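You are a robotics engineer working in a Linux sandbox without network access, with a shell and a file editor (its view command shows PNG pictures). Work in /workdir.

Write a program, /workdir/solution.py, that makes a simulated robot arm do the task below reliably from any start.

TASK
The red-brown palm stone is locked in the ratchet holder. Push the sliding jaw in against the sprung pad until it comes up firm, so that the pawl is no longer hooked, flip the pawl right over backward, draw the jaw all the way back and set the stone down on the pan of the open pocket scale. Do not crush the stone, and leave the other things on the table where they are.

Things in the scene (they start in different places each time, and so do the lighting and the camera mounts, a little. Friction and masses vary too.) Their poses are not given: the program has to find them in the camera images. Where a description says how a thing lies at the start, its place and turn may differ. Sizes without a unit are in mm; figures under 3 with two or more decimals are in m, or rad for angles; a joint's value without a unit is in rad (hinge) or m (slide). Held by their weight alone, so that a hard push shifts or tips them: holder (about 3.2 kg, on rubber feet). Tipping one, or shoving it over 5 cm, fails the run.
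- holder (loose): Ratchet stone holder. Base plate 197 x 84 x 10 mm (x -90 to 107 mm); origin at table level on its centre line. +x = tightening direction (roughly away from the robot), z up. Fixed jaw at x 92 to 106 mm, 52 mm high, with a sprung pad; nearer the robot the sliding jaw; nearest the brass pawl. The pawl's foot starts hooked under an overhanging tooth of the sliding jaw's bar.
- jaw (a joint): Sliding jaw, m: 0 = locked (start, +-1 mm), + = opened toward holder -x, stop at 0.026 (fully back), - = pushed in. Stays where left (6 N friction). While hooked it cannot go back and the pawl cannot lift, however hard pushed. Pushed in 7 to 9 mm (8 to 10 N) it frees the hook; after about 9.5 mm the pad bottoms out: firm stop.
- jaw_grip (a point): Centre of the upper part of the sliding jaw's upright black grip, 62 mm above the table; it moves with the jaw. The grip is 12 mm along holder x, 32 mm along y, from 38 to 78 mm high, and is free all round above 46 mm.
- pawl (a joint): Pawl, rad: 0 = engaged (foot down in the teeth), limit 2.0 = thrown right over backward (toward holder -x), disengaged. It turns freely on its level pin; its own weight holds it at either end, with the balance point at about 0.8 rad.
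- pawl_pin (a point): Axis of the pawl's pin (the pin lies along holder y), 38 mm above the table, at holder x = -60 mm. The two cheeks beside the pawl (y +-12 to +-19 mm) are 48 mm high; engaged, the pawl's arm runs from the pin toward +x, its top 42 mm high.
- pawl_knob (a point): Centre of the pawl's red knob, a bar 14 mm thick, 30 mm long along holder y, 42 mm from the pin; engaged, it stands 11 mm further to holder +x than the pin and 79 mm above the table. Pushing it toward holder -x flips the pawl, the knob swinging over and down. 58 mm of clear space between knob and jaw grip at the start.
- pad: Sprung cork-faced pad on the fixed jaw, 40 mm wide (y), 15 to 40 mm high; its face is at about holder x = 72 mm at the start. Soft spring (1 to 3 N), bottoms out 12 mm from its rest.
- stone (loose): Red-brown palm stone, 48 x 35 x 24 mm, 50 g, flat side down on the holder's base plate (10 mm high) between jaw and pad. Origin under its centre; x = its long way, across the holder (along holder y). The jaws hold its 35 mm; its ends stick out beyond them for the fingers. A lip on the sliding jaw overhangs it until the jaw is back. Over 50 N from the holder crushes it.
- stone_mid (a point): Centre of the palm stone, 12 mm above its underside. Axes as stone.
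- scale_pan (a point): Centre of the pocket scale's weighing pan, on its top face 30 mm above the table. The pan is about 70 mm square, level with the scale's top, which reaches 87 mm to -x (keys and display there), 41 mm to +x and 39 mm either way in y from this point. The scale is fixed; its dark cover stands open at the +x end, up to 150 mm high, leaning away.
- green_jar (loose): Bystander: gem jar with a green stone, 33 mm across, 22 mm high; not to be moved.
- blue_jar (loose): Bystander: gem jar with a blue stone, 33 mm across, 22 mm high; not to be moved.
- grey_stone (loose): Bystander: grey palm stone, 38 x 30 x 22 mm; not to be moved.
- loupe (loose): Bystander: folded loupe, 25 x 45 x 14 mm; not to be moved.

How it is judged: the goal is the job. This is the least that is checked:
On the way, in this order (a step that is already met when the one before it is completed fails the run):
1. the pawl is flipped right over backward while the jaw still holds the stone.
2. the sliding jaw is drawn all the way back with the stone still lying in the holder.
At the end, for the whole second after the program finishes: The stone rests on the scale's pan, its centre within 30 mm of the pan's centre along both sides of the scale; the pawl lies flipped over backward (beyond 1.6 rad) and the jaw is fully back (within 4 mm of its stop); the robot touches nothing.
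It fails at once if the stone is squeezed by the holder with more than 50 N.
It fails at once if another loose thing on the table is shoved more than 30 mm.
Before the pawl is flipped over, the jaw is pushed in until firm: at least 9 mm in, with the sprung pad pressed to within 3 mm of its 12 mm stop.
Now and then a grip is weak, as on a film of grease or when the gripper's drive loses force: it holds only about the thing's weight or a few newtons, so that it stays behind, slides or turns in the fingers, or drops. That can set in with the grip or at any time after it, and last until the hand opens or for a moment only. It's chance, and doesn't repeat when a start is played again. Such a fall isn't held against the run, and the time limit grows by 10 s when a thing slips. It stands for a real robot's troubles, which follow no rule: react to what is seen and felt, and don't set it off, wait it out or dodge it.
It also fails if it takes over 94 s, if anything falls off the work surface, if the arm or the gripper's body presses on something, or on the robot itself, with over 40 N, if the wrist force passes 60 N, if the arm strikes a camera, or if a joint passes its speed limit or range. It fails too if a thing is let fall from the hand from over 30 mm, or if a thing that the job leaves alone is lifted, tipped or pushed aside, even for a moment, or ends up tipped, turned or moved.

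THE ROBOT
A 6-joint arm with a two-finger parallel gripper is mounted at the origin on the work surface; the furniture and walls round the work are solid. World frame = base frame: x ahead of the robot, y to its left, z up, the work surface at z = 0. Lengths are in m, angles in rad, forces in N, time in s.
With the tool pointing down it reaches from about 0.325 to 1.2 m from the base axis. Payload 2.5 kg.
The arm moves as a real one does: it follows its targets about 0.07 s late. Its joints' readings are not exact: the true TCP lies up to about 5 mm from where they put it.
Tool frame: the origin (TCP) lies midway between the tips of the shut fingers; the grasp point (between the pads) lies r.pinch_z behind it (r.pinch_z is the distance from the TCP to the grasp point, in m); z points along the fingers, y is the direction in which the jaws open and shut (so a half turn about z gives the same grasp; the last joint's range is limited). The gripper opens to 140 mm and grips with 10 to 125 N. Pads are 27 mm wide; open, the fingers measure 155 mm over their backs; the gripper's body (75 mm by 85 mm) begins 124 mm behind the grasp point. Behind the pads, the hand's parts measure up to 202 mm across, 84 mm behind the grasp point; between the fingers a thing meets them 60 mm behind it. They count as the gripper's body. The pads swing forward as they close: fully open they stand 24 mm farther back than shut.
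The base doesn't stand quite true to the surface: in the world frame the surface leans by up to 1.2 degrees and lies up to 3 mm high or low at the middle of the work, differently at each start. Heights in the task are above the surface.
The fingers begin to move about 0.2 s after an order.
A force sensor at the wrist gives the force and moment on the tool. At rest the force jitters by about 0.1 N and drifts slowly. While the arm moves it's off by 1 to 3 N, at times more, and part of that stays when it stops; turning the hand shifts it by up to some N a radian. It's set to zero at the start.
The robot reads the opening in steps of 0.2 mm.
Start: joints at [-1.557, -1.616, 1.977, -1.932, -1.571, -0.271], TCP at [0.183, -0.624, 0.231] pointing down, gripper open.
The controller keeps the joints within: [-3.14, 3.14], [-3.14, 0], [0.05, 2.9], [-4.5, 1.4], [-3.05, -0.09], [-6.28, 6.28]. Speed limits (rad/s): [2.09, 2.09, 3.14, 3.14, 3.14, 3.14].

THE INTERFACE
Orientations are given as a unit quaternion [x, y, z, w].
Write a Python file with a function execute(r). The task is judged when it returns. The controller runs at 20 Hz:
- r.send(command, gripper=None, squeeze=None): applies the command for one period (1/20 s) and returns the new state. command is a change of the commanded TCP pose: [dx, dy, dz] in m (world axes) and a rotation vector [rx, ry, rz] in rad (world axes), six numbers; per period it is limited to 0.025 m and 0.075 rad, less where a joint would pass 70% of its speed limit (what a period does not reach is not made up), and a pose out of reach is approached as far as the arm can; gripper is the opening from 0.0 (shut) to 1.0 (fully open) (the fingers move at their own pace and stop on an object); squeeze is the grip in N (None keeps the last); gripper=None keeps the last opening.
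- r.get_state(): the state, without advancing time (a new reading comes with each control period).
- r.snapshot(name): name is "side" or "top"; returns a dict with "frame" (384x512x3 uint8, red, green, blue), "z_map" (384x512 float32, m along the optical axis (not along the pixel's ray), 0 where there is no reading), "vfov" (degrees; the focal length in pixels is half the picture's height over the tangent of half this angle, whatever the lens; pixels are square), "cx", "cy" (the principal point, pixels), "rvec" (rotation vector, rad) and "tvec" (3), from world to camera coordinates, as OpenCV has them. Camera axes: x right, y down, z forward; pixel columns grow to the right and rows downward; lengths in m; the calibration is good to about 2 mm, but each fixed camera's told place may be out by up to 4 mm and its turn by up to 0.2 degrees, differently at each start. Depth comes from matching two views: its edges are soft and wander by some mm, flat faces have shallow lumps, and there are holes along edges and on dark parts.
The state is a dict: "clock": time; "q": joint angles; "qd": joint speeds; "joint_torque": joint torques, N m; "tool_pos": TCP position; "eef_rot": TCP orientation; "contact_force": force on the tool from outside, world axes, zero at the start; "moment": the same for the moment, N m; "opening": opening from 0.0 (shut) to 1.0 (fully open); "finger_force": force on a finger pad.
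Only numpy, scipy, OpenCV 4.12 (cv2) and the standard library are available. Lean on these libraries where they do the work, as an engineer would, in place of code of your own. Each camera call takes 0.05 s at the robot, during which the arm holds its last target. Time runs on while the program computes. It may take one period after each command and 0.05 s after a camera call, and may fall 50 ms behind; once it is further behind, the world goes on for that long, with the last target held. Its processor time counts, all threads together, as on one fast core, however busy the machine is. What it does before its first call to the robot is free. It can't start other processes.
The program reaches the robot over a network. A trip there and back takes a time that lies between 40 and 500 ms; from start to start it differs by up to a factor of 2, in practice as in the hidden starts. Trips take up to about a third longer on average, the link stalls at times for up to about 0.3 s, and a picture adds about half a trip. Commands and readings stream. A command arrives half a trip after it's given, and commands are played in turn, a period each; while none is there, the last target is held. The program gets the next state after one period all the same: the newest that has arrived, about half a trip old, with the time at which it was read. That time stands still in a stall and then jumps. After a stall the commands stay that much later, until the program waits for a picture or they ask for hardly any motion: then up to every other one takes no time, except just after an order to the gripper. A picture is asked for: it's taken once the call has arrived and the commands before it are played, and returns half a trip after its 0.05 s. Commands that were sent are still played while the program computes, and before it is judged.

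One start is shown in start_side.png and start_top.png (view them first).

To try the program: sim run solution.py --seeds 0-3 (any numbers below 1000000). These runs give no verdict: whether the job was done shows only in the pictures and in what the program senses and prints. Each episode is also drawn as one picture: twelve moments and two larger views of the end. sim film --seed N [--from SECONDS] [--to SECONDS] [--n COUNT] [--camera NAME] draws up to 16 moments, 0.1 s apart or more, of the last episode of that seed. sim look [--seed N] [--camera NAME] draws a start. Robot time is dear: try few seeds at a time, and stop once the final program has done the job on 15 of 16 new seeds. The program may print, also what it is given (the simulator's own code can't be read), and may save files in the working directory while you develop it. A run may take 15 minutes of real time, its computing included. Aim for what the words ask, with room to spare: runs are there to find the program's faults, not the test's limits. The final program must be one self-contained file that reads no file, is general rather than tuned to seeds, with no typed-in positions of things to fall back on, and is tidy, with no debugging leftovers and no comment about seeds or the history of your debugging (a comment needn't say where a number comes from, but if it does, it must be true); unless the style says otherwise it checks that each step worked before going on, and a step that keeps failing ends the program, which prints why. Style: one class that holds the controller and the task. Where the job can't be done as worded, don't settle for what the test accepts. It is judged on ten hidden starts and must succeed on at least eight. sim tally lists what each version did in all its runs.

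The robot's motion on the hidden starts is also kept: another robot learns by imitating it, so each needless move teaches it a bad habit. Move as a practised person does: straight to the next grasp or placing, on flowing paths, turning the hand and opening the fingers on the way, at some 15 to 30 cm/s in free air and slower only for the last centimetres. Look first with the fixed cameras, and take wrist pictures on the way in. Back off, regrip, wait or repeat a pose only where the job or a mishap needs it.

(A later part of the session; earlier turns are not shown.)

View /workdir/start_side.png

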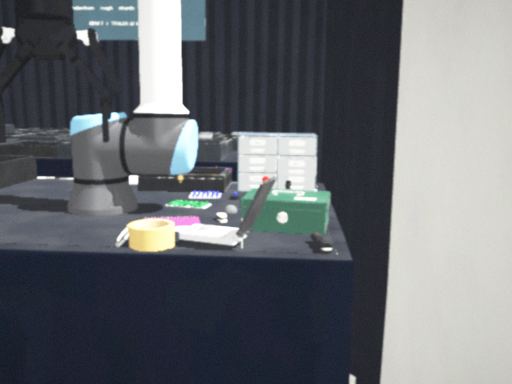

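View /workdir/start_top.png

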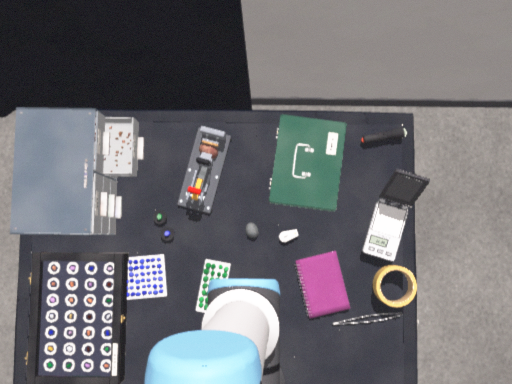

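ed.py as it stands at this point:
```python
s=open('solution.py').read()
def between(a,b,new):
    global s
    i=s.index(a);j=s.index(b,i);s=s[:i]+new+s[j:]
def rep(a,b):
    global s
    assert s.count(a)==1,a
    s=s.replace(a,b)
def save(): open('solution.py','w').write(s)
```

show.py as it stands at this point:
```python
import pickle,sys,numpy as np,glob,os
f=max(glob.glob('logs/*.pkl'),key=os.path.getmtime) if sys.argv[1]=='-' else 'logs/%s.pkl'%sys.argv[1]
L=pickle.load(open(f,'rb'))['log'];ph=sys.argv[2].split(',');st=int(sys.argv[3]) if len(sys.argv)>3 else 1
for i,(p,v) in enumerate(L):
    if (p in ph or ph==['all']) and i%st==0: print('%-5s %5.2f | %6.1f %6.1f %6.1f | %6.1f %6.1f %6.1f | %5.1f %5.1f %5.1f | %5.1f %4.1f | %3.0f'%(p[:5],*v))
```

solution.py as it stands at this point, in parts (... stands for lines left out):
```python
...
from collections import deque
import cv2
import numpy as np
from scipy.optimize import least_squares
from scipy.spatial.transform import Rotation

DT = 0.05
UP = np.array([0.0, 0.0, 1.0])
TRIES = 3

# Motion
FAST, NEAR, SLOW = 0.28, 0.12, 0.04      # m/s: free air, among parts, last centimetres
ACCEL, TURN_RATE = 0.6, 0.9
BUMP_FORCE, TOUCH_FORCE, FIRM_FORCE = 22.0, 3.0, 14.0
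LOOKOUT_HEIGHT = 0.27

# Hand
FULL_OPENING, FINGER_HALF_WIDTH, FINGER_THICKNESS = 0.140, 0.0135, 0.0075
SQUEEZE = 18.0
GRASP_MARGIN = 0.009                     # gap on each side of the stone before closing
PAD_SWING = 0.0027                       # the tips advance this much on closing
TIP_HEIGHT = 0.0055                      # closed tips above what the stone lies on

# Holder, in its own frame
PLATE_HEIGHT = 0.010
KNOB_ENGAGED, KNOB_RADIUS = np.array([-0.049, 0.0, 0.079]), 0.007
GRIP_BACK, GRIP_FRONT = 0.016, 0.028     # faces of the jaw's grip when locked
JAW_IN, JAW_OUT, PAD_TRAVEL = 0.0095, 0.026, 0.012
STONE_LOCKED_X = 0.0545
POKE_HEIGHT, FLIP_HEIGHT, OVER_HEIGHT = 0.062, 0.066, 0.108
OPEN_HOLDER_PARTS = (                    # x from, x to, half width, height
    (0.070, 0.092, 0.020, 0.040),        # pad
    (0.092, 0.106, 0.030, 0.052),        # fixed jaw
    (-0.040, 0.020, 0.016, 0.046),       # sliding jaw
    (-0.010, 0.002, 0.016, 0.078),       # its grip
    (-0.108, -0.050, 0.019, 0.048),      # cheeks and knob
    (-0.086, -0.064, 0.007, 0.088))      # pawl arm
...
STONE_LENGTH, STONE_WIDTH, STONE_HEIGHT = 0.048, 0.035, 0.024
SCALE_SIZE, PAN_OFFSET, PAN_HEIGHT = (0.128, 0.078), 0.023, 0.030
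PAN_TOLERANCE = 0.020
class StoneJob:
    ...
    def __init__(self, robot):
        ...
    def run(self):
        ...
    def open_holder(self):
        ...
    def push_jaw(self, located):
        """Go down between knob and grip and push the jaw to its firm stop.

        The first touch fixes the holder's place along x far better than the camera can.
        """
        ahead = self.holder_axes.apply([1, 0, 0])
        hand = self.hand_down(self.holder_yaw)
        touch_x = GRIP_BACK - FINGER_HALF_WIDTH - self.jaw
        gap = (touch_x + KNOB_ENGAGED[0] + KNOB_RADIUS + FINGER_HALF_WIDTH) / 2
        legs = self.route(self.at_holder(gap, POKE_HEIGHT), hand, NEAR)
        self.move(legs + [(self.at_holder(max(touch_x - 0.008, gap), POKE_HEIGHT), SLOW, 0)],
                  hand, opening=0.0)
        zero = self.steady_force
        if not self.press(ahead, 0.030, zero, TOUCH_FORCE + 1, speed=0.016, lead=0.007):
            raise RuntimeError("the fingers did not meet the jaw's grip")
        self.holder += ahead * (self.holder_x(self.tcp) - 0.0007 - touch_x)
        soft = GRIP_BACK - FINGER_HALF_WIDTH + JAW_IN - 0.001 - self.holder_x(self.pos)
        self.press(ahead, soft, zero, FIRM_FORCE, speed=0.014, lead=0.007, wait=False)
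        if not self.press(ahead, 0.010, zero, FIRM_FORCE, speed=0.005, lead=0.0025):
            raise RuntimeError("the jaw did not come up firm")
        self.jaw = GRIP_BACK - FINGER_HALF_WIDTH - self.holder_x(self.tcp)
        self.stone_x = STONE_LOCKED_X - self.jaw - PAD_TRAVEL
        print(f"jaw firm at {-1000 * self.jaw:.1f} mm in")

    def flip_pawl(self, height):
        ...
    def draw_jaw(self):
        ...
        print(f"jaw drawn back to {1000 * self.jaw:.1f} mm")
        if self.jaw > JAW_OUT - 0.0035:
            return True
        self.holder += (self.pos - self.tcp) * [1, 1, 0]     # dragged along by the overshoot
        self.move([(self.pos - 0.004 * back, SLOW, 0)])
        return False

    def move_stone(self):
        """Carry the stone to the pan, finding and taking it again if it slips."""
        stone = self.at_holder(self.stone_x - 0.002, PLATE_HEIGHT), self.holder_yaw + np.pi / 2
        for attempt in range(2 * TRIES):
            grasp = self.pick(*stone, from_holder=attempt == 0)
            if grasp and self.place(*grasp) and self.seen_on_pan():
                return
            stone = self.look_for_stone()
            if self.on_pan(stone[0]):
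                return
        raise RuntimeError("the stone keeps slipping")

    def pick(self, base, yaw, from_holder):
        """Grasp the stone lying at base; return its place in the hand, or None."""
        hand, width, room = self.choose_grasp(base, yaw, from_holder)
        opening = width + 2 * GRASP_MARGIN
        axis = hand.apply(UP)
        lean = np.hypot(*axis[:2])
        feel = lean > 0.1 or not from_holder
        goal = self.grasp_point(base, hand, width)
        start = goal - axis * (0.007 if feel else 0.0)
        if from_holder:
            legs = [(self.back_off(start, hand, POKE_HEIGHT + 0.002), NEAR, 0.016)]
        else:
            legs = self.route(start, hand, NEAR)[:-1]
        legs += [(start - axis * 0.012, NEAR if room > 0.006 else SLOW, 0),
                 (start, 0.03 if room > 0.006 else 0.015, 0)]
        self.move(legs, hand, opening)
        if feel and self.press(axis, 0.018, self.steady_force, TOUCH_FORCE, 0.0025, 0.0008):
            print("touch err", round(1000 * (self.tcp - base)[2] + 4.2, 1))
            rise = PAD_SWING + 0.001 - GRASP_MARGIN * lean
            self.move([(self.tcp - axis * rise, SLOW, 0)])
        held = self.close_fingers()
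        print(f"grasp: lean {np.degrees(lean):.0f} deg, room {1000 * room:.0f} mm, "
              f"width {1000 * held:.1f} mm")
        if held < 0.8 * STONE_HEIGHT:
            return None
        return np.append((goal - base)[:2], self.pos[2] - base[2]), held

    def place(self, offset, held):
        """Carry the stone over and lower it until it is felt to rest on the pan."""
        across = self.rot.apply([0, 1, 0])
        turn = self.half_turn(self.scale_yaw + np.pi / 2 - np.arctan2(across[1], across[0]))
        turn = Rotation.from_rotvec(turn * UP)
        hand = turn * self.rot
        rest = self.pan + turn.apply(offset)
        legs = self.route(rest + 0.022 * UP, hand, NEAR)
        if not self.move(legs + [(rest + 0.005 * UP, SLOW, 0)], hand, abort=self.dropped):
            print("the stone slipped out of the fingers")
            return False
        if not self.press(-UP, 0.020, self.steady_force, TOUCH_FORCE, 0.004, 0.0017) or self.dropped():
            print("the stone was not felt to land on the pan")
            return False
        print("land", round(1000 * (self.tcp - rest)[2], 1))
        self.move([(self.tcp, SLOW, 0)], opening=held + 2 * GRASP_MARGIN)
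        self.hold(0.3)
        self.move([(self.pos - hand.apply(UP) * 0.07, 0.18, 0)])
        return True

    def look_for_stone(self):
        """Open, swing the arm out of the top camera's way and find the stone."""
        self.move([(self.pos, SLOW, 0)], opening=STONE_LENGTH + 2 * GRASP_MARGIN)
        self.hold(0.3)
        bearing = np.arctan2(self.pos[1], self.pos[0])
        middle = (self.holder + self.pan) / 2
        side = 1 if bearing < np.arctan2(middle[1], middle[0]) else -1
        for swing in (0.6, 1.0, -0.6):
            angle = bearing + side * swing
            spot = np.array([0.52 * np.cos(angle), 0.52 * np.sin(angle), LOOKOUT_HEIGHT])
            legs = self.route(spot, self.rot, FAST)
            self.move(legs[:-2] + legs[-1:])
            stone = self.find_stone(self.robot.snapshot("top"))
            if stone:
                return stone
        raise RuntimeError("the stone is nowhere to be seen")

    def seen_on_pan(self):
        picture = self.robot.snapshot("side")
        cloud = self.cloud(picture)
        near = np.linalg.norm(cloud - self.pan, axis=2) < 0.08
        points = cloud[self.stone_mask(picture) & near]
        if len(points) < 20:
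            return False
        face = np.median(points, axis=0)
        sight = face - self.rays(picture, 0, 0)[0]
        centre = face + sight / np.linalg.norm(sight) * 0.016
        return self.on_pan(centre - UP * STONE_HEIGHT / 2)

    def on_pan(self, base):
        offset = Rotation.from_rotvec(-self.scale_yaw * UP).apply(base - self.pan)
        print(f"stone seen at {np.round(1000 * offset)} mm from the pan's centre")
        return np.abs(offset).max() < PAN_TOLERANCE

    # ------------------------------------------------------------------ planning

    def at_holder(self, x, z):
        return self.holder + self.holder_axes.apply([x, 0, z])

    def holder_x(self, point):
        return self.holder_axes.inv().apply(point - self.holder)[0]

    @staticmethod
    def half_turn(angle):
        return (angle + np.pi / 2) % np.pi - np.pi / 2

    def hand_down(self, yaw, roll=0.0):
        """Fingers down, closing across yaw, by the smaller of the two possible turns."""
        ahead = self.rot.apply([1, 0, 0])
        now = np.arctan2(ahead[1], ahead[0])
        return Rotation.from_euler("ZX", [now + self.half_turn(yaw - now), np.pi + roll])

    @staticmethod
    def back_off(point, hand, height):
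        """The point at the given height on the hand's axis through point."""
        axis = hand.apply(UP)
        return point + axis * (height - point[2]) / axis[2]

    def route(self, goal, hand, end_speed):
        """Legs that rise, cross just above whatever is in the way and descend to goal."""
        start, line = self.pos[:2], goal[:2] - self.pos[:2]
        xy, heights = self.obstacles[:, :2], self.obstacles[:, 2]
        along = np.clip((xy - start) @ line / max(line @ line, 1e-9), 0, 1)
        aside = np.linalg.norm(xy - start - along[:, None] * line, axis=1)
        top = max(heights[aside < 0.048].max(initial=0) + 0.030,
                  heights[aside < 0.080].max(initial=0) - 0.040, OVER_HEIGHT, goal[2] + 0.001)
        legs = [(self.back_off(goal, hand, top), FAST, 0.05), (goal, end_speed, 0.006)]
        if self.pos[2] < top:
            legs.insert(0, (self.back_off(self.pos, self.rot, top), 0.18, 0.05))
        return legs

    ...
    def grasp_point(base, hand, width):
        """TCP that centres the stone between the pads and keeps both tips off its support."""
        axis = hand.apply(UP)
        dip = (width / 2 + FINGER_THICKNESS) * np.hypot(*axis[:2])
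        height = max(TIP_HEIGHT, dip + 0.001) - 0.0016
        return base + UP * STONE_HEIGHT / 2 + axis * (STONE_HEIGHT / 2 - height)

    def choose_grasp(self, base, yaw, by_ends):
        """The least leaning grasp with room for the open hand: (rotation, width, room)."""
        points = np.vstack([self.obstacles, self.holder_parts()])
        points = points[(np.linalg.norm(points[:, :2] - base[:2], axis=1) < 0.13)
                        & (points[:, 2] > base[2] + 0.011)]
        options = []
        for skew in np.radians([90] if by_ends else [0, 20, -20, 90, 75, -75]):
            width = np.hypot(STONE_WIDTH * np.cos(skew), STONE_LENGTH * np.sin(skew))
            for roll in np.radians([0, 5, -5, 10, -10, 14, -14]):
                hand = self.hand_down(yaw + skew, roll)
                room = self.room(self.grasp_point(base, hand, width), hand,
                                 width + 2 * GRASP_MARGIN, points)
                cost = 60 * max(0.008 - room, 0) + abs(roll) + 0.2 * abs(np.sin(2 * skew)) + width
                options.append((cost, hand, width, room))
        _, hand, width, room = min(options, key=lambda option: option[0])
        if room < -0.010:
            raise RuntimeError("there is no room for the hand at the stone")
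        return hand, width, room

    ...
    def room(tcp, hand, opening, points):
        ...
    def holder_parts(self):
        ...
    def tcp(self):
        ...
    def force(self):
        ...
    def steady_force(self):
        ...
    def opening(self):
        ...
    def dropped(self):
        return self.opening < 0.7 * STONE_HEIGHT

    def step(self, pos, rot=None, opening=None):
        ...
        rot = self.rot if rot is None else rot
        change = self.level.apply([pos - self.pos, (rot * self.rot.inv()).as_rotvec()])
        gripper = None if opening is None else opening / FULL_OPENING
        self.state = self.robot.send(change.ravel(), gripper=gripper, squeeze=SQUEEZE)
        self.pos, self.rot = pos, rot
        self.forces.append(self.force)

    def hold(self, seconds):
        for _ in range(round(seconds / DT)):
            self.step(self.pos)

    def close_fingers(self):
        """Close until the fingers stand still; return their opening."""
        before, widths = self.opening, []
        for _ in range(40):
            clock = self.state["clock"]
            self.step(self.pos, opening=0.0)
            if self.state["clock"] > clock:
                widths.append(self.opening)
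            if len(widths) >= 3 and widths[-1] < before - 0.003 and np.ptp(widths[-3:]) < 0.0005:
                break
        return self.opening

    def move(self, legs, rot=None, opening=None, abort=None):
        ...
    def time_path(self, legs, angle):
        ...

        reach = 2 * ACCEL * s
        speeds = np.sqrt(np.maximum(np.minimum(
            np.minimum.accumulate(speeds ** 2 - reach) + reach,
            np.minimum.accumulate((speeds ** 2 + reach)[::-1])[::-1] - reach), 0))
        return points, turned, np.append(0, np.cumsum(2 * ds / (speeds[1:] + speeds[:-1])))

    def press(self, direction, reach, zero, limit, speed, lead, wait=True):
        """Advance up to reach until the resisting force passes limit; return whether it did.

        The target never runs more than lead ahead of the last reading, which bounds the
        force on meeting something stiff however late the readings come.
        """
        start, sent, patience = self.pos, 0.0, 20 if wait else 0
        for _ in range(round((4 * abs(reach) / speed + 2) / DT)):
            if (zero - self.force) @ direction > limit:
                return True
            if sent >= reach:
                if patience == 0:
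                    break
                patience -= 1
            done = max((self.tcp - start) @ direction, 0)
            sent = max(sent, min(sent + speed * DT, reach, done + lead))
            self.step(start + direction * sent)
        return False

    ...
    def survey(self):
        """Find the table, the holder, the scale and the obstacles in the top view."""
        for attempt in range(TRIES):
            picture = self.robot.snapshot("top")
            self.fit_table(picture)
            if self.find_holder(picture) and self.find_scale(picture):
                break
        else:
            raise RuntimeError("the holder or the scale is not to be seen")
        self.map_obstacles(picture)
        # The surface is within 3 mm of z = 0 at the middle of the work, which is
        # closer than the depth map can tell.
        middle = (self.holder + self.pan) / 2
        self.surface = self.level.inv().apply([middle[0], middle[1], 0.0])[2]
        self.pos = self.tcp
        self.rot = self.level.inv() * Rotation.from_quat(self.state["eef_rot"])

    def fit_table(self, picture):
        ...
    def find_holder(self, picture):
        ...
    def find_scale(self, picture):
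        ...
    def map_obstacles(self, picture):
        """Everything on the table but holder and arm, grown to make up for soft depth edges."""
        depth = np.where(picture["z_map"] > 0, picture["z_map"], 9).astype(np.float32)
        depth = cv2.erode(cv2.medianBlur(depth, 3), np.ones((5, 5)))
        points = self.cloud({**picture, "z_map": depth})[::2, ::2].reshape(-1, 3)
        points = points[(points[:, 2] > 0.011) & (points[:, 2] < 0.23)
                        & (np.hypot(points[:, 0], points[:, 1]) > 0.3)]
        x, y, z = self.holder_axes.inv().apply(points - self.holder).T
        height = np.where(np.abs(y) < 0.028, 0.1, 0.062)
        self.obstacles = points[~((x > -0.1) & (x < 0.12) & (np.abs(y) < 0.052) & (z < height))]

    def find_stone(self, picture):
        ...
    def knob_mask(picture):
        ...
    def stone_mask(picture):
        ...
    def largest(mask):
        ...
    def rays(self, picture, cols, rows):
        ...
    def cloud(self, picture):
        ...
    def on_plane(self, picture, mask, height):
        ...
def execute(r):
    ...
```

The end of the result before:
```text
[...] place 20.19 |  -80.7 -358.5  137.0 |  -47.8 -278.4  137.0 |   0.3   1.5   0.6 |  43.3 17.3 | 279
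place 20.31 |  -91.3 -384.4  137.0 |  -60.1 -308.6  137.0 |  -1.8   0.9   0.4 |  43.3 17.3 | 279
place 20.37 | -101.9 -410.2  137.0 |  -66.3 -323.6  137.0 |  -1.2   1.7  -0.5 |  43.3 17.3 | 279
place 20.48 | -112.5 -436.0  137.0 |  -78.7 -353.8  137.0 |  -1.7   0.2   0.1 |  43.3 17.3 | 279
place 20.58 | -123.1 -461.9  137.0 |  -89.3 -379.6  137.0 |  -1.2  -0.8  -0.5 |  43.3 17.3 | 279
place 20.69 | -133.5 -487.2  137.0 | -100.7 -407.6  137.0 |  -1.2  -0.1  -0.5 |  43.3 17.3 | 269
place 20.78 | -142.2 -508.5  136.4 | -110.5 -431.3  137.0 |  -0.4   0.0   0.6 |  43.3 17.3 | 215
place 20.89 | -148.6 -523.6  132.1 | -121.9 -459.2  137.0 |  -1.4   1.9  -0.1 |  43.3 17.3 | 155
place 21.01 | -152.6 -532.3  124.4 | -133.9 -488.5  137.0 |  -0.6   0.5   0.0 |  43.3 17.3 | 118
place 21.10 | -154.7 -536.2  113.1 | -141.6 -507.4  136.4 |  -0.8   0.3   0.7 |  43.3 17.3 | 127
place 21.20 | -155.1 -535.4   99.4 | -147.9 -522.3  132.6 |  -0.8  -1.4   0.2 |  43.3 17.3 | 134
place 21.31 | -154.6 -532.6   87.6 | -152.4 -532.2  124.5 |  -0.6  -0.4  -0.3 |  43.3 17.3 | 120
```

```bash
cd /workdir; cat > edit3.py <<'E'
from ed import *
between('# Motion','# Holder, in','''# Motion
FAST, NEAR, SLOW = 0.28, 0.12, 0.04      # m/s: free air, among parts, last centimetres
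ACCEL, TURN_RATE = 0.6, 0.9
TOUCH_FORCE, FIRM_FORCE, BUMP_FORCE = 3.0, 14.0, 22.0
LOOKOUT_RADIUS, LOOKOUT_HEIGHT = 0.55, 0.2

# Hand
FULL_OPENING, FINGER_HALF_WIDTH, FINGER_THICKNESS = 0.140, 0.0135, 0.0075
OPEN_SETBACK, CLOSED_SETBACK = 0.0042, 0.0016    # tips behind the TCP, around and on the stone
SQUEEZE = 16.0
GRASP_MARGIN = 0.009                     # gap on each side of the stone before closing
TIP_HEIGHT = 0.007                       # closed tips above what the stone lies on

''')
between('        zero = self.steady_force\n        if not self.press(ahead','        self.jaw = GRIP_BACK','''        if not self.touch(ahead, 0.030, speed=0.016, lead=0.007):
            raise RuntimeError("the fingers did not meet the jaw's grip")
        zero = self.steady_force
        self.holder += ahead * (self.holder_x(self.tcp) - 0.0007 - touch_x)
        soft = GRIP_BACK - FINGER_HALF_WIDTH + JAW_IN - 0.001 - self.holder_x(self.pos)
        self.press(ahead, soft, zero, FIRM_FORCE, speed=0.014, lead=0.007, wait=False)
        if not self.press(ahead, 0.010, zero, FIRM_FORCE, speed=0.005, lead=0.0025):
            raise RuntimeError("the jaw did not come up firm")
''')
rep('''        self.stone_x = STONE_LOCKED_X - self.jaw - PAD_TRAVEL
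''','''        if -self.jaw < JAW_IN - 0.002:
            raise RuntimeError("the jaw jams before it is in")
        self.stone_x = STONE_LOCKED_X - self.jaw - PAD_TRAVEL
''')
between('    def move_stone','    def seen_on_pan','''    def move_stone(self):
        """Carry the stone to the pan, finding and taking it again if it slips."""
        base = self.at_holder(self.stone_x - 0.002, PLATE_HEIGHT)
        yaw = self.holder_yaw + np.pi / 2
        for attempt in range(TRIES + 1):
            offset = self.pick(base, yaw, from_jaw=attempt == 0)
            if offset is not None and self.place(offset) and self.seen_on_pan():
                return
            base, yaw = self.look_for_stone()
            if self.on_pan(base):
                return
        raise RuntimeError("the stone does not get onto the pan")

    def pick(self, base, yaw, from_jaw):
        """Grasp the stone lying at base; return the TCP's offset from base, or None."""
        hand, width, room = self.choose_grasp(base, yaw, by_ends=from_jaw)
        opening = width + 2 * GRASP_MARGIN
        axis = hand.apply(UP)
        lean = np.hypot(*axis[:2])
        # A leaning hand or a fallen stone leaves too little slack in height to go by sight.
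        feel = lean > 0.01 or not from_jaw
        if feel:
            goal = self.tcp_for(base, hand, opening, (0.010 if from_jaw else 0.013) - OPEN_SETBACK)
        else:
            goal = self.tcp_for(base, hand, width, TIP_HEIGHT - CLOSED_SETBACK)
        speed, last_speed = (NEAR, 0.03) if room > 0.004 else (SLOW, 0.015)
        above = goal - axis * 0.012
        if from_jaw:
            legs = [(self.back_off(goal, hand, POKE_HEIGHT + 0.002), NEAR, 0.016), (above, speed, 0)]
        else:
            legs = self.route(above, hand, speed)
        self.move(legs + [(goal, last_speed, 0)], hand, opening)
        if feel:
            speed, lead = (0.004, 0.0015) if lean > 0.1 else (0.003, 0.0009)   # one tip or both
            if self.touch(axis, 0.020, speed, lead):
                base = base + UP * (self.tcp - self.tcp_for(base, hand, opening, -OPEN_SETBACK))[2]
                self.move([(self.tcp_for(base, hand, width, 0.0015 - CLOSED_SETBACK), SLOW, 0)])
        held = self.grip(opening)
        print(f"grasp leaning {np.degrees(lean):.0f} deg, fingers {1000 * self.opening:.1f} mm apart")
        return self.pos - base if held else None

    def grip(self, opening):
        """Close on the stone; return whether it is between the fingers."""
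        zero = self.steady_force
        for _ in range(TRIES):
            self.close_fingers()
            if self.dropped():
                return False
            if (self.force - zero)[2] > FIRM_FORCE:
                print("the fingertips drag on the support")
                self.move([(self.pos + 0.002 * UP, SLOW, 0)])
            elif self.state["finger_force"] < SQUEEZE / 2:
                print("the grip is weak")
                self.hold(0.5, opening)
                self.hold(0.3)
            else:
                break
        return True

    def place(self, offset):
        """Carry the stone over and lower it onto the pan; return False if it fell."""
        across = self.rot.apply([0, 1, 0])
        turn = self.half_turn(self.scale_yaw + np.pi / 2 - np.arctan2(across[1], across[0]))
        turn = Rotation.from_rotvec(turn * UP)
        hand, rest, held = turn * self.rot, self.pan + turn.apply(offset), self.opening

        def carry(gap, abort):
            legs = self.route(rest + (gap + 0.014) * UP, hand, NEAR, drop=0.03)
            return self.move(legs + [(rest + gap * UP, SLOW, 0)], hand, abort=abort)

        if not carry(0.0035, lambda: abs(self.opening - held) > 0.0015):
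            # If it has only shifted in the fingers, it may now hang lower.
            if self.dropped() or not carry(0.013, self.dropped):
                print("the stone slipped out of the fingers")
                return False
        if self.touch(-UP, self.pos[2] - rest[2] + 0.004, speed=0.0035, lead=0.0011):
            print("land", round(1000 * (self.tcp - rest)[2], 1))
            self.step(self.pos + UP * (self.tcp - self.pos)[2])
        self.hold(0.3, max(held, self.opening) + 2 * GRASP_MARGIN)
        self.move([(self.pos - hand.apply(UP) * 0.07, 0.18, 0)])
        return True

    def look_for_stone(self):
        """Swing the arm out of the top camera's way and find the stone."""
        bearing = np.arctan2(self.pos[1], self.pos[0])
        home = np.arctan2(self.home[1], self.home[0])
        for angle in (max(bearing - 0.45, home + 0.1), home):
            spot = [LOOKOUT_RADIUS * np.cos(angle), LOOKOUT_RADIUS * np.sin(angle), LOOKOUT_HEIGHT]
            self.move(self.route(np.array(spot), self.rot, FAST, drop=0.0)[:-1])
            stone = self.find_stone(self.robot.snapshot("top"))
            if stone:
                return stone
        raise RuntimeError("the stone is nowhere to be seen")

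''')
rep('def route(self, goal, hand, end_speed):','def route(self, goal, hand, end_speed, drop=0.045):')
rep('OVER_HEIGHT, goal[2] + 0.001)','OVER_HEIGHT, goal[2] + drop)')
between('    @staticmethod\n    def grasp_point','    def choose_grasp','''    @staticmethod
    def tcp_for(base, hand, opening, height):
        """TCP that centres the stone between the fingers, the lower one's tip at height."""
        axis = hand.apply(UP)
        dip = (opening / 2 + FINGER_THICKNESS) * np.hypot(*axis[:2])
        return base + UP * STONE_HEIGHT / 2 + axis * (height + dip - STONE_HEIGHT / 2) / axis[2]

''')
rep('''            for roll in np.radians([0, 5, -5, 10, -10, 14, -14]):
                hand = self.hand_down(yaw + skew, roll)
                room = self.room(self.grasp_point(base, hand, width), hand,
                                 width + 2 * GRASP_MARGIN, points)
''','''            opening = width + 2 * GRASP_MARGIN
            for roll in np.radians([0, 7, -7, 11, -11, 14, -14]):
                hand = self.hand_down(yaw + skew, roll)
                room = self.room(self.tcp_for(base, hand, opening, 0.0), hand, opening, points)
''')
rep('''    def hold(self, seconds):
        for _ in range(round(seconds / DT)):
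            self.step(self.pos)
''','''    def hold(self, seconds, opening=None):
        for _ in range(round(seconds / DT)):
            self.step(self.pos, opening=opening)
''')
rep('''        """Close until the fingers stand still; return their opening."""''','''        """Close until the fingers have moved and stand still again."""''')
rep('''                break
        return self.opening
''','''                return
''')
rep('''    def press(self, direction, reach, zero, limit, speed, lead, wait=True):''','''    def touch(self, direction, reach, speed, lead):
        """Advance up to reach until the force jumps; return whether it did."""
        return self.press(direction, reach, self.steady_force, 2 * TOUCH_FORCE, speed, lead,
                          jump=TOUCH_FORCE)

    def press(self, direction, reach, zero, limit, speed, lead, jump=np.inf, wait=True):''')
rep('''            if (zero - self.force) @ direction > limit:
''','''            if ((zero - self.force) @ direction > limit
                    or (self.steady_force - self.force) @ direction > jump):
''')
rep('''        self.pos = self.tcp
''','''        self.pos = self.home = self.tcp
''')
between('        x, y, z = self.holder_axes.inv().apply(points - self.holder).T','    @staticmethod\n    def knob_mask','''        self.obstacles = points[~self.in_holder(points)]
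        points = self.cloud(picture)[::2, ::2].reshape(-1, 3)
        points = points[np.isfinite(points[:, 2])]
        self.ground = points[~self.in_holder(points)]

    def in_holder(self, points):
        x, y, z = self.holder_axes.inv().apply(points - self.holder).T
        return ((x > -0.1) & (x < 0.12) & (np.abs(y) < 0.052)
                & (z < np.where(np.abs(y) < 0.028, 0.1, 0.062)))

    def find_stone(self, picture):
        """(Point under the stone's centre, direction of its length), or None if hidden."""
        heights = self.cloud(picture)[..., 2] + self.surface - self.seen_surface
        mask = self.largest(self.stone_mask(picture) & ~(heights < -0.02))
        rim = cv2.dilate(mask.astype(np.uint8), np.ones((13, 13))) > 0
        if np.isfinite(heights[mask]).sum() < 100 or np.any(heights[rim] > 0.9 * LOOKOUT_HEIGHT):
            return None
        support = max(np.nanpercentile(heights[mask], 75) - 0.9 * STONE_HEIGHT, 0.0)
        outline = self.on_plane(picture, mask, support + STONE_HEIGHT / 2)
        centre = outline.mean(axis=0)
        before = self.ground[np.linalg.norm(self.ground[:, :2] - centre, axis=1) < 0.012, 2]
        if self.in_holder(np.append(centre, 0.0)):
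            support = max(support, PLATE_HEIGHT)
        elif len(before):
            support = max(support, min(np.median(before), support + 0.008))
        length = np.linalg.eigh(np.cov(outline.T))[1][:, 1]
        return np.append(centre, support), np.arctan2(length[1], length[0])

''')
save()
E
python3 edit3.py
cat > hook.py <<'E'

def HOOK(rec,g,st={'n':0,'t':None,'start':None}):
    j=rec.job
    if rec.phase!='place' or st['n']>12: return g
    if st['start'] is None: st['start']=j.pos.copy()
    frac=np.linalg.norm((j.pos-st['start'])[:2])/np.linalg.norm((j.pan-st['start'])[:2])
    if st['n'] or FRAC<0 or frac>FRAC:
        st['n']+=1
        return 0.40 if st['n']<4 else 0.0
    return g
E
mk(){ (cat solution.py; echo "FRAC=$1"; cat hook.py tail_log.py) > dev.py; }
mk -1; sim run dev.py --seeds 8; mk 0.3; sim run dev.py --seeds 9;  mk 0.62; sim run dev.py --seeds 10
```

```text
seed 8: ran (32.97 s)
  peaks (forces smoothed over 0.04 s; joint_speed as a share of its limit): {'wrist_N': 33.07, 'joint_speed': 0.31}
  printed:
    [0.0 push_jaw]
    jaw firm at 14.0 mm in
    [7.0 flip_pawl]
    [9.7 draw_jaw]
    jaw drawn back to 25.6 mm
    [12.6 pick]
    grasp leaning 0 deg, fingers 45.4 mm apart
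    [14.7 place]
    the stone slipped out of the fingers
    [15.6 look_for_stone]
    stone seen at [206. 355. -19.] mm from the pan's centre
    [17.3 pick]
    grasp leaning 0 deg, fingers 45.4 mm apart
    [26.4 place]
    land 2.9
    stone seen at [ 1. -2. -6.] mm from the pan's centre
    key 525_49 yaw -13 dx 1.0 seen-prior -1.2
seed 8 drawn, picture: /workdir/pics/film_19_8.png
1 run
seed 9: ran (30.17 s)
  peaks (forces smoothed over 0.04 s; joint_speed as a share of its limit): {'wrist_N': 36.32, 'joint_speed': 0.32}
  printed:
    [0.0 push_jaw]
    jaw firm at 12.7 mm in
    [6.4 flip_pawl]
    [9.0 draw_jaw]
    jaw drawn back to 26.8 mm
    [11.9 pick]
    grasp leaning 0 deg, fingers 44.5 mm apart
    [13.9 place]
    the stone slipped out of the fingers
    [15.9 look_for_stone]
    stone seen at [135. 250.  48.] mm from the pan's centre
    [17.7 pick]
    grasp leaning 0 deg, fingers 31.4 mm apart
    [24.1 place]
    land 4.4
    stone seen at [-7.  8. -6.] mm from the pan's centre
    key 542_128 yaw -3 dx -2.0 seen-prior 14.0
seed 9 drawn, picture: /workdir/pics/film_20_9.png
1 run
seed 10: ran (23.1 s)
  peaks (forces smoothed over 0.04 s; joint_speed as a share of its limit): {'wrist_N': 30.95, 'joint_speed': 0.33}
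  printed:
    [0.0 push_jaw]
    jaw firm at 12.9 mm in
    [6.9 flip_pawl]
    [9.6 draw_jaw]
    jaw drawn back to 26.6 mm
    [12.9 pick]
    grasp leaning 0 deg, fingers 45.9 mm apart
    [14.9 place]
    the stone slipped out of the fingers
    [17.7 look_for_stone]
    stopped: the stone is nowhere to be seen
    key 485_84 yaw 6 dx 0.6 seen-prior -2.1
seed 10 drawn, picture: /workdir/pics/film_21_10.png
1 run
```

View /workdir/pics/film_21_10.png

```bash
cd /workdir; cat > pics.py <<'E'
import pickle,sys,cv2,numpy as np
rows=[]
for k in sys.argv[1:]:
    P=pickle.load(open('logs/%s.pkl'%k,'rb'))['pics'];ims=[p['frame'][...,::-1] for n,p in P][-4:];ims+=[0*ims[0]]*(4-len(ims));rows.append(np.hstack(ims))
cv2.imwrite('a.png',np.vstack(rows))
E
python3 pics.py 525_49 542_128 485_84; python3 show.py 542_128 place 1 | tail -62 | head -45;  python3 show.py 525_49 pick 4 | tail -48
```

View /workdir/a.png

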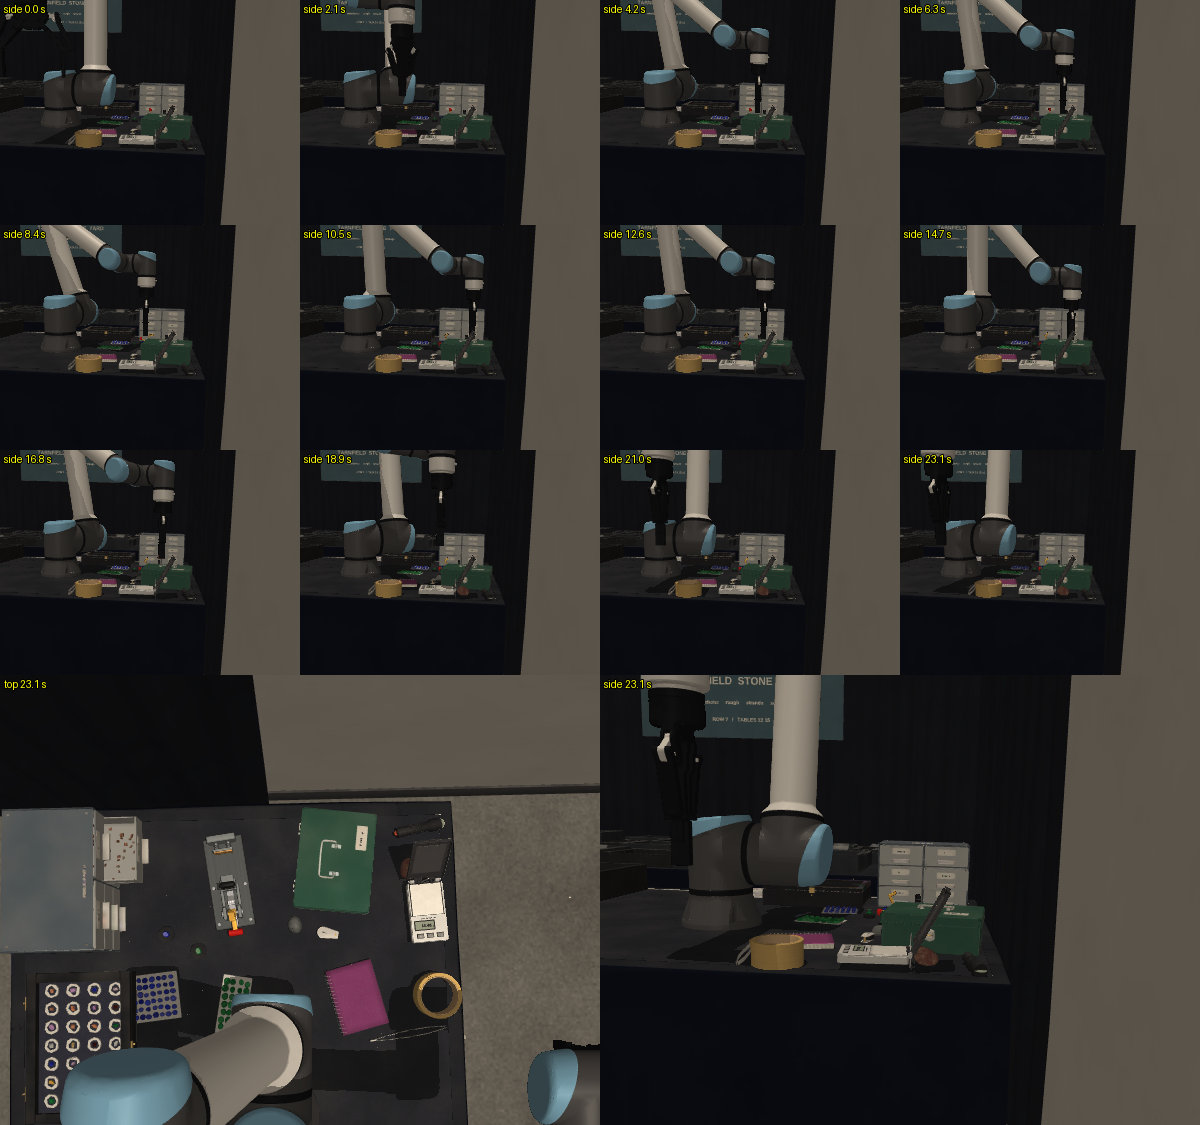

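```text
place 25.33 |  -50.4 -346.0  116.4 |  -38.4 -311.8  116.3 |  -1.9   0.5  -1.0 |  31.4 15.9 | 124
place 25.41 |  -52.4 -351.8  116.4 |  -41.6 -321.1  116.3 |  -2.8   1.1   0.1 |  31.4 15.9 | 124
place 25.44 |  -54.5 -357.7  116.4 |  -43.0 -325.0  116.3 |  -2.0  -0.1   1.5 |  31.4 15.9 | 125
place 25.46 |  -56.6 -363.7  116.4 |  -43.6 -326.7  116.3 |  -1.3   1.5   0.9 |  31.4 15.9 | 127
place 25.52 |  -58.8 -369.9  116.4 |  -45.9 -333.1  116.3 |  -1.2   1.0  -0.3 |  31.4 15.9 | 130
place 25.57 |  -61.0 -376.1  116.4 |  -47.9 -338.9  116.3 |  -2.3   1.1  -1.1 |  31.4 15.9 | 132
place 25.63 |  -63.3 -382.7  116.4 |  -50.7 -346.7  116.3 |  -0.4   1.2   1.0 |  31.4 15.9 | 139
place 25.70 |  -65.7 -389.4  116.4 |  -53.4 -354.5  116.3 |  -0.1  -0.0  -0.9 |  31.4 15.9 | 143
place 25.74 |  -68.2 -396.5  116.4 |  -55.2 -359.5  116.3 |  -1.2   0.8  -0.9 |  31.4 15.9 | 151
place 25.80 |  -70.9 -404.3  116.4 |  -57.6 -366.6  116.3 |  -1.9   0.4  -1.4 |  31.4 15.9 | 164
place 25.83 |  -73.9 -412.7  116.4 |  -59.1 -370.7  116.3 |  -1.7   1.8  -1.7 |  31.4 15.9 | 178
place 25.88 |  -77.2 -422.3  116.4 |  -60.9 -375.9  116.3 |  -1.4   1.1  -0.6 |  31.4 15.9 | 204
place 25.95 |  -81.1 -433.2  116.3 |  -64.4 -385.8  116.3 |  -0.6   1.7  -0.9 |  31.4 15.9 | 231
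place 26.00 |  -84.9 -443.9  115.5 |  -66.8 -392.7  116.3 |  -0.8   2.6   0.6 |  31.4 15.9 | 228
place 26.03 |  -88.1 -453.1  113.5 |  -68.6 -397.6  116.3 |  -1.3   2.0  -0.2 |  31.4 15.9 | 198
place 26.07 |  -90.7 -460.6  110.6 |  -70.4 -402.7  116.3 |  -0.4   1.3  -1.1 |  31.4 15.9 | 169
place 26.07 |  -92.8 -466.5  106.8 |  -70.4 -402.7  116.3 |  -0.4   1.3  -1.1 |  31.4 15.9 | 147
place 26.07 |  -94.4 -471.0  102.1 |  -70.4 -402.7  116.3 |  -0.4   1.3  -1.1 |  31.4 15.9 | 134
place 26.24 |  -95.6 -474.5   96.6 |  -82.1 -436.2  116.0 |  -1.5  -1.5  -1.0 |  31.4 15.9 | 132
place 26.30 |  -96.4 -476.8   90.1 |  -84.4 -443.1  115.7 |  -1.5  -2.0  -0.8 |  31.4 15.9 | 140
place 26.35 |  -96.8 -477.9   83.3 |  -85.0 -444.5  115.4 |   1.1   5.0   0.1 |  31.4 15.9 | 137
place 26.41 |  -96.9 -478.1   77.1 |  -87.1 -450.3  114.0 |  -0.3   2.2  -1.1 |  31.4 15.9 | 124
place 26.45 |  -96.9 -478.1   71.2 |  -89.1 -456.4  112.2 |  -0.5   0.4   0.9 |  31.4 15.9 | 119
place 26.48 |  -96.9 -478.1   65.2 |  -90.7 -461.1  110.1 |  -0.4   0.4   0.8 |  31.4 15.9 | 119
place 26.53 |  -96.9 -478.1   59.2 |  -92.7 -467.0  106.2 |  -0.5  -0.5   1.3 |  31.4 15.9 | 119
place 26.59 |  -96.9 -478.1   53.3 |  -94.6 -472.1  100.5 |  -0.8  -0.2  -0.1 |  31.4 15.9 | 119
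place 26.65 |  -96.9 -478.1   48.3 |  -95.8 -475.7   93.7 |  -1.0  -0.0  -0.6 |  31.4 15.9 | 100
place 26.70 |  -96.9 -478.1   44.6 |  -96.5 -477.4   87.0 |  -1.1  -0.3  -1.5 |  31.4 15.9 |  73
place 26.75 |  -96.9 -478.1   42.0 |  -96.9 -478.0   80.5 |  -1.6   0.7  -2.3 |  31.4 15.9 |  52
place 26.77 |  -96.9 -478.1   40.0 |  -96.9 -478.1   78.4 |  -1.6   0.6  -1.9 |  31.4 15.9 |  40
place 26.84 |  -96.9 -478.1   38.0 |  -97.0 -478.2   69.3 |  -0.6   1.5  -0.8 |  31.4 15.9 |  40
place 26.91 |  -96.9 -478.1   36.0 |  -96.9 -478.1   61.4 |  -0.3   0.8   0.5 |  31.4 15.9 |  40
place 26.96 |  -96.9 -478.1   34.1 |  -96.9 -478.1   55.5 |  -0.1   0.4  -1.2 |  31.4 15.9 |  38
place 27.01 |  -96.9 -478.1   33.4 |  -97.0 -478.1   50.2 |  -0.3   0.9  -1.3 |  31.4 15.9 |  15
place 27.05 |  -96.9 -478.1   33.2 |  -97.0 -478.0   46.6 |  -0.2   0.5  -1.5 |  31.4 15.9 |   4
place 27.11 |  -96.9 -478.1   33.0 |  -97.1 -477.9   42.9 |   0.1   0.5  -1.5 |  31.4 15.9 |   4
place 27.14 |  -96.9 -478.1   32.9 |  -97.1 -477.9   41.3 |  -0.6   0.7  -1.3 |  31.4 15.9 |   3
place 27.19 |  -96.9 -478.1   32.7 |  -97.0 -478.0   39.3 |  -0.4   0.8  -1.1 |  31.4 15.9 |   4
place 27.25 |  -96.9 -478.1   32.5 |  -97.0 -478.1   37.0 |  -1.0   1.2  -0.8 |  31.4 15.9 |   4
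place 27.28 |  -96.9 -478.1   32.3 |  -96.9 -478.1   35.7 |  -0.5   0.9  -0.8 |  31.4 15.9 |   4
place 27.33 |  -96.9 -478.1   32.3 |  -96.9 -478.1   34.3 |  -6.3   7.4  22.6 |  31.4 17.6 |   1
place 27.39 |  -96.9 -478.1   34.3 |  -96.6 -478.7   34.1 |  -6.9   8.4  28.8 |  31.4 17.9 |  39
place 27.46 |  -96.9 -478.1   34.3 |  -96.4 -478.9   34.1 |  -7.1   8.8  29.5 |  31.4 18.0 |   0
place 27.50 |  -96.9 -478.1   34.3 |  -96.3 -479.0   34.0 |  -7.7   9.5  31.3 |  31.4 18.1 |   0
place 27.54 |  -96.9 -478.1   34.3 |  -96.3 -479.0   34.0 |  -8.0   9.8  32.7 |  31.4 18.2 |   0
pick  13.68 |   55.5    0.0   22.0 |   55.7   -0.0   41.1 |   2.2   1.0  -0.2 |  66.0  0.0 |  30
pick  13.85 |   55.5    0.0   16.1 |   55.2   -0.0   27.2 |   2.0   0.5   0.2 |  66.0  0.0 |  29
pick  14.08 |   55.5    0.0   15.4 |   55.5   -0.0   20.3 |   1.3   0.8  -0.1 |  66.0  0.0 |   0
pick  14.24 |   55.5    0.0   15.4 |   55.4   -0.0   16.0 |   2.4   0.6  -0.3 |  66.0  0.0 |   0
pick  14.43 |   55.5    0.0   15.4 |   55.4    0.0   15.4 |   2.3   0.3   0.0 |  65.0  0.0 |   0
pick  14.68 |   55.5    0.0   15.4 |   55.6    0.0   15.5 |   1.7   0.6   2.1 |  45.4 15.5 |   0
pick  18.01 |   40.8 -264.1  199.1 |   40.7 -267.1  200.0 |   2.1   0.6   0.1 |   0.0  0.0 |  45
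pick  18.21 |   41.9 -241.8  192.3 |   40.7 -266.8  200.0 |   2.1   0.0   0.0 |   0.0  0.0 | 160
pick  18.39 |   44.2 -197.8  178.8 |   41.2 -259.8  197.8 |   2.2  -0.3   0.4 |   7.9  0.0 | 268
pick  18.57 |   46.8 -145.1  162.6 |   42.3 -237.6  191.0 |   2.8  -0.7   1.0 |  51.6  0.0 | 276
pick  18.80 |   49.5  -92.3  146.5 |   44.9 -185.2  174.9 |   3.6   1.0   0.5 |  65.2  0.0 | 276
pick  18.97 |   52.0  -42.4  130.4 |   47.1 -141.2  161.4 |   2.3   0.7   0.1 |  65.2  0.0 | 235
pick  19.17 |   53.4  -14.0  106.2 |   49.7  -88.6  145.3 |   2.3   3.9  -0.3 |  65.2  0.0 | 177
pick  19.40 |   53.8   -5.7   77.0 |   52.3  -38.4  128.2 |   3.0   2.6   2.6 |  65.2  0.0 | 133
pick  19.59 |   53.8   -5.5   53.1 |   53.6  -13.0  104.0 |   1.7   2.3   0.1 |  65.2  0.0 | 118
pick  19.81 |   53.8   -5.5   31.3 |   53.7   -5.5   73.1 |   2.0   1.1   0.3 |  65.2  0.0 |  87
pick  20.01 |   53.8   -5.5   23.1 |   53.9   -5.5   49.4 |   2.5   0.6   0.2 |  65.2  0.0 |  30
pick  20.19 |   53.8   -5.5   19.3 |   53.6   -5.5   30.4 |   2.3   0.6  -0.3 |  65.2  0.0 |   3
pick  20.40 |   53.8   -5.5   18.7 |   53.8   -5.5   22.3 |   2.2  -0.1   0.4 |  65.2  0.0 |   3
pick  20.52 |   53.8   -5.5   18.5 |   53.7   -5.5   19.5 |   1.8   0.5  -0.4 |  65.2  0.0 |   0
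pick  20.81 |   53.8   -5.5   18.4 |   53.8   -5.5   18.6 |   2.1   0.7  -0.0 |  65.2  0.0 |   3
pick  20.98 |   53.8   -5.5   17.8 |   53.8   -5.5   18.5 |   2.1   0.4   0.0 |  65.2  0.0 |   3
pick  21.21 |   53.8   -5.5   17.5 |   53.8   -5.5   18.1 |   2.3   0.5  -0.1 |  65.2  0.0 |   2
pick  21.40 |   53.8   -5.5   16.9 |   53.8   -5.5   17.7 |   2.1   0.5   0.1 |  65.2  0.0 |   3
pick  21.61 |   53.8   -5.5   16.6 |   53.8   -5.5   17.3 |   2.0   0.4  -0.1 |  65.2  0.0 |   2
pick  21.80 |   53.8   -5.5   16.1 |   53.8   -5.5   16.8 |   2.1   0.4   0.1 |  65.2  0.0 |   3
pick  21.93 |   53.8   -5.5   15.8 |   53.8   -5.5   16.6 |   2.0   0.4   0.1 |  65.2  0.0 |   1
pick  22.19 |   53.8   -5.5   15.3 |   53.8   -5.5   15.9 |   2.0   0.4   0.1 |  65.2  0.0 |   3
pick  22.38 |   53.8   -5.5   14.9 |   53.8   -5.5   15.7 |   2.0   0.3   0.3 |  65.2  0.0 |   1
pick  22.58 |   53.8   -5.5   14.4 |   53.8   -5.5   15.1 |   2.0   0.6   0.2 |  65.2  0.0 |   3
pick  22.80 |   53.8   -5.5   13.9 |   53.8   -5.5   14.7 |   2.2   0.4   0.3 |  65.2  0.0 |   2
pick  22.99 |   53.8   -5.5   13.4 |   53.8   -5.5   14.2 |   2.2   0.6   0.0 |  65.2  0.0 |   3
pick  23.21 |   53.8   -5.5   13.0 |   53.8   -5.5   13.7 |   2.0   0.6   0.3 |  65.2  0.0 |   2
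pick  23.39 |   53.8   -5.5   12.4 |   53.8   -5.5   13.3 |   2.2   0.5   0.1 |  65.2  0.0 |   3
pick  23.53 |   53.8   -5.5   12.2 |   53.8   -5.5   13.0 |   2.0   0.4  -0.0 |  65.2  0.0 |   0
pick  23.79 |   53.8   -5.5   11.7 |   53.8   -5.5   12.3 |   2.1   0.7   0.2 |  65.2  0.0 |   3
pick  24.02 |   53.8   -5.5   11.3 |   53.8   -5.5   12.0 |   2.1   0.4   0.2 |  65.2  0.0 |   1
pick  24.20 |   53.8   -5.5   10.7 |   53.8   -5.5   11.5 |   2.0   0.4   0.1 |  65.2  0.0 |   2
pick  24.40 |   53.8   -5.5   10.4 |   53.8   -5.5   11.2 |   2.0   0.6   0.1 |  65.2  0.0 |   1
pick  24.59 |   53.8   -5.5    9.9 |   53.8   -5.5   10.7 |   2.1   0.4  -0.0 |  65.2  0.0 |   2
pick  24.80 |   53.8   -5.5    9.4 |   53.8   -5.5   10.2 |   2.1   0.5   0.2 |  65.2  0.0 |   2
pick  25.01 |   53.8   -5.5    9.0 |   53.8   -5.5    9.7 |   2.2   0.5   0.2 |  65.2  0.0 |   3
pick  25.20 |   53.8   -5.5    8.4 |   53.8   -5.5    9.3 |   2.1   0.4   0.2 |  65.2  0.0 |   2
pick  25.39 |   53.8   -5.5    8.0 |   53.8   -5.5    8.8 |   2.4   0.4   0.1 |  65.2  0.0 |   3
pick  25.56 |   53.8   -5.5   10.2 |   53.9   -5.5    8.5 |  -2.2   0.2   8.4 |  65.2  4.1 |  36
pick  25.81 |   53.8   -5.5   12.7 |   54.0   -5.5    8.3 | -10.5  -0.6  23.8 |  65.4 11.8 |   0
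pick  26.01 |   53.8   -5.5   12.7 |   53.9   -5.5   12.3 |   2.4   0.6   0.9 |  65.2  0.0 |   0
pick  26.06 |   53.8   -5.5   12.7 |   54.0   -5.5   12.7 |   2.1   0.4   0.5 |  65.2  0.0 |   0
```

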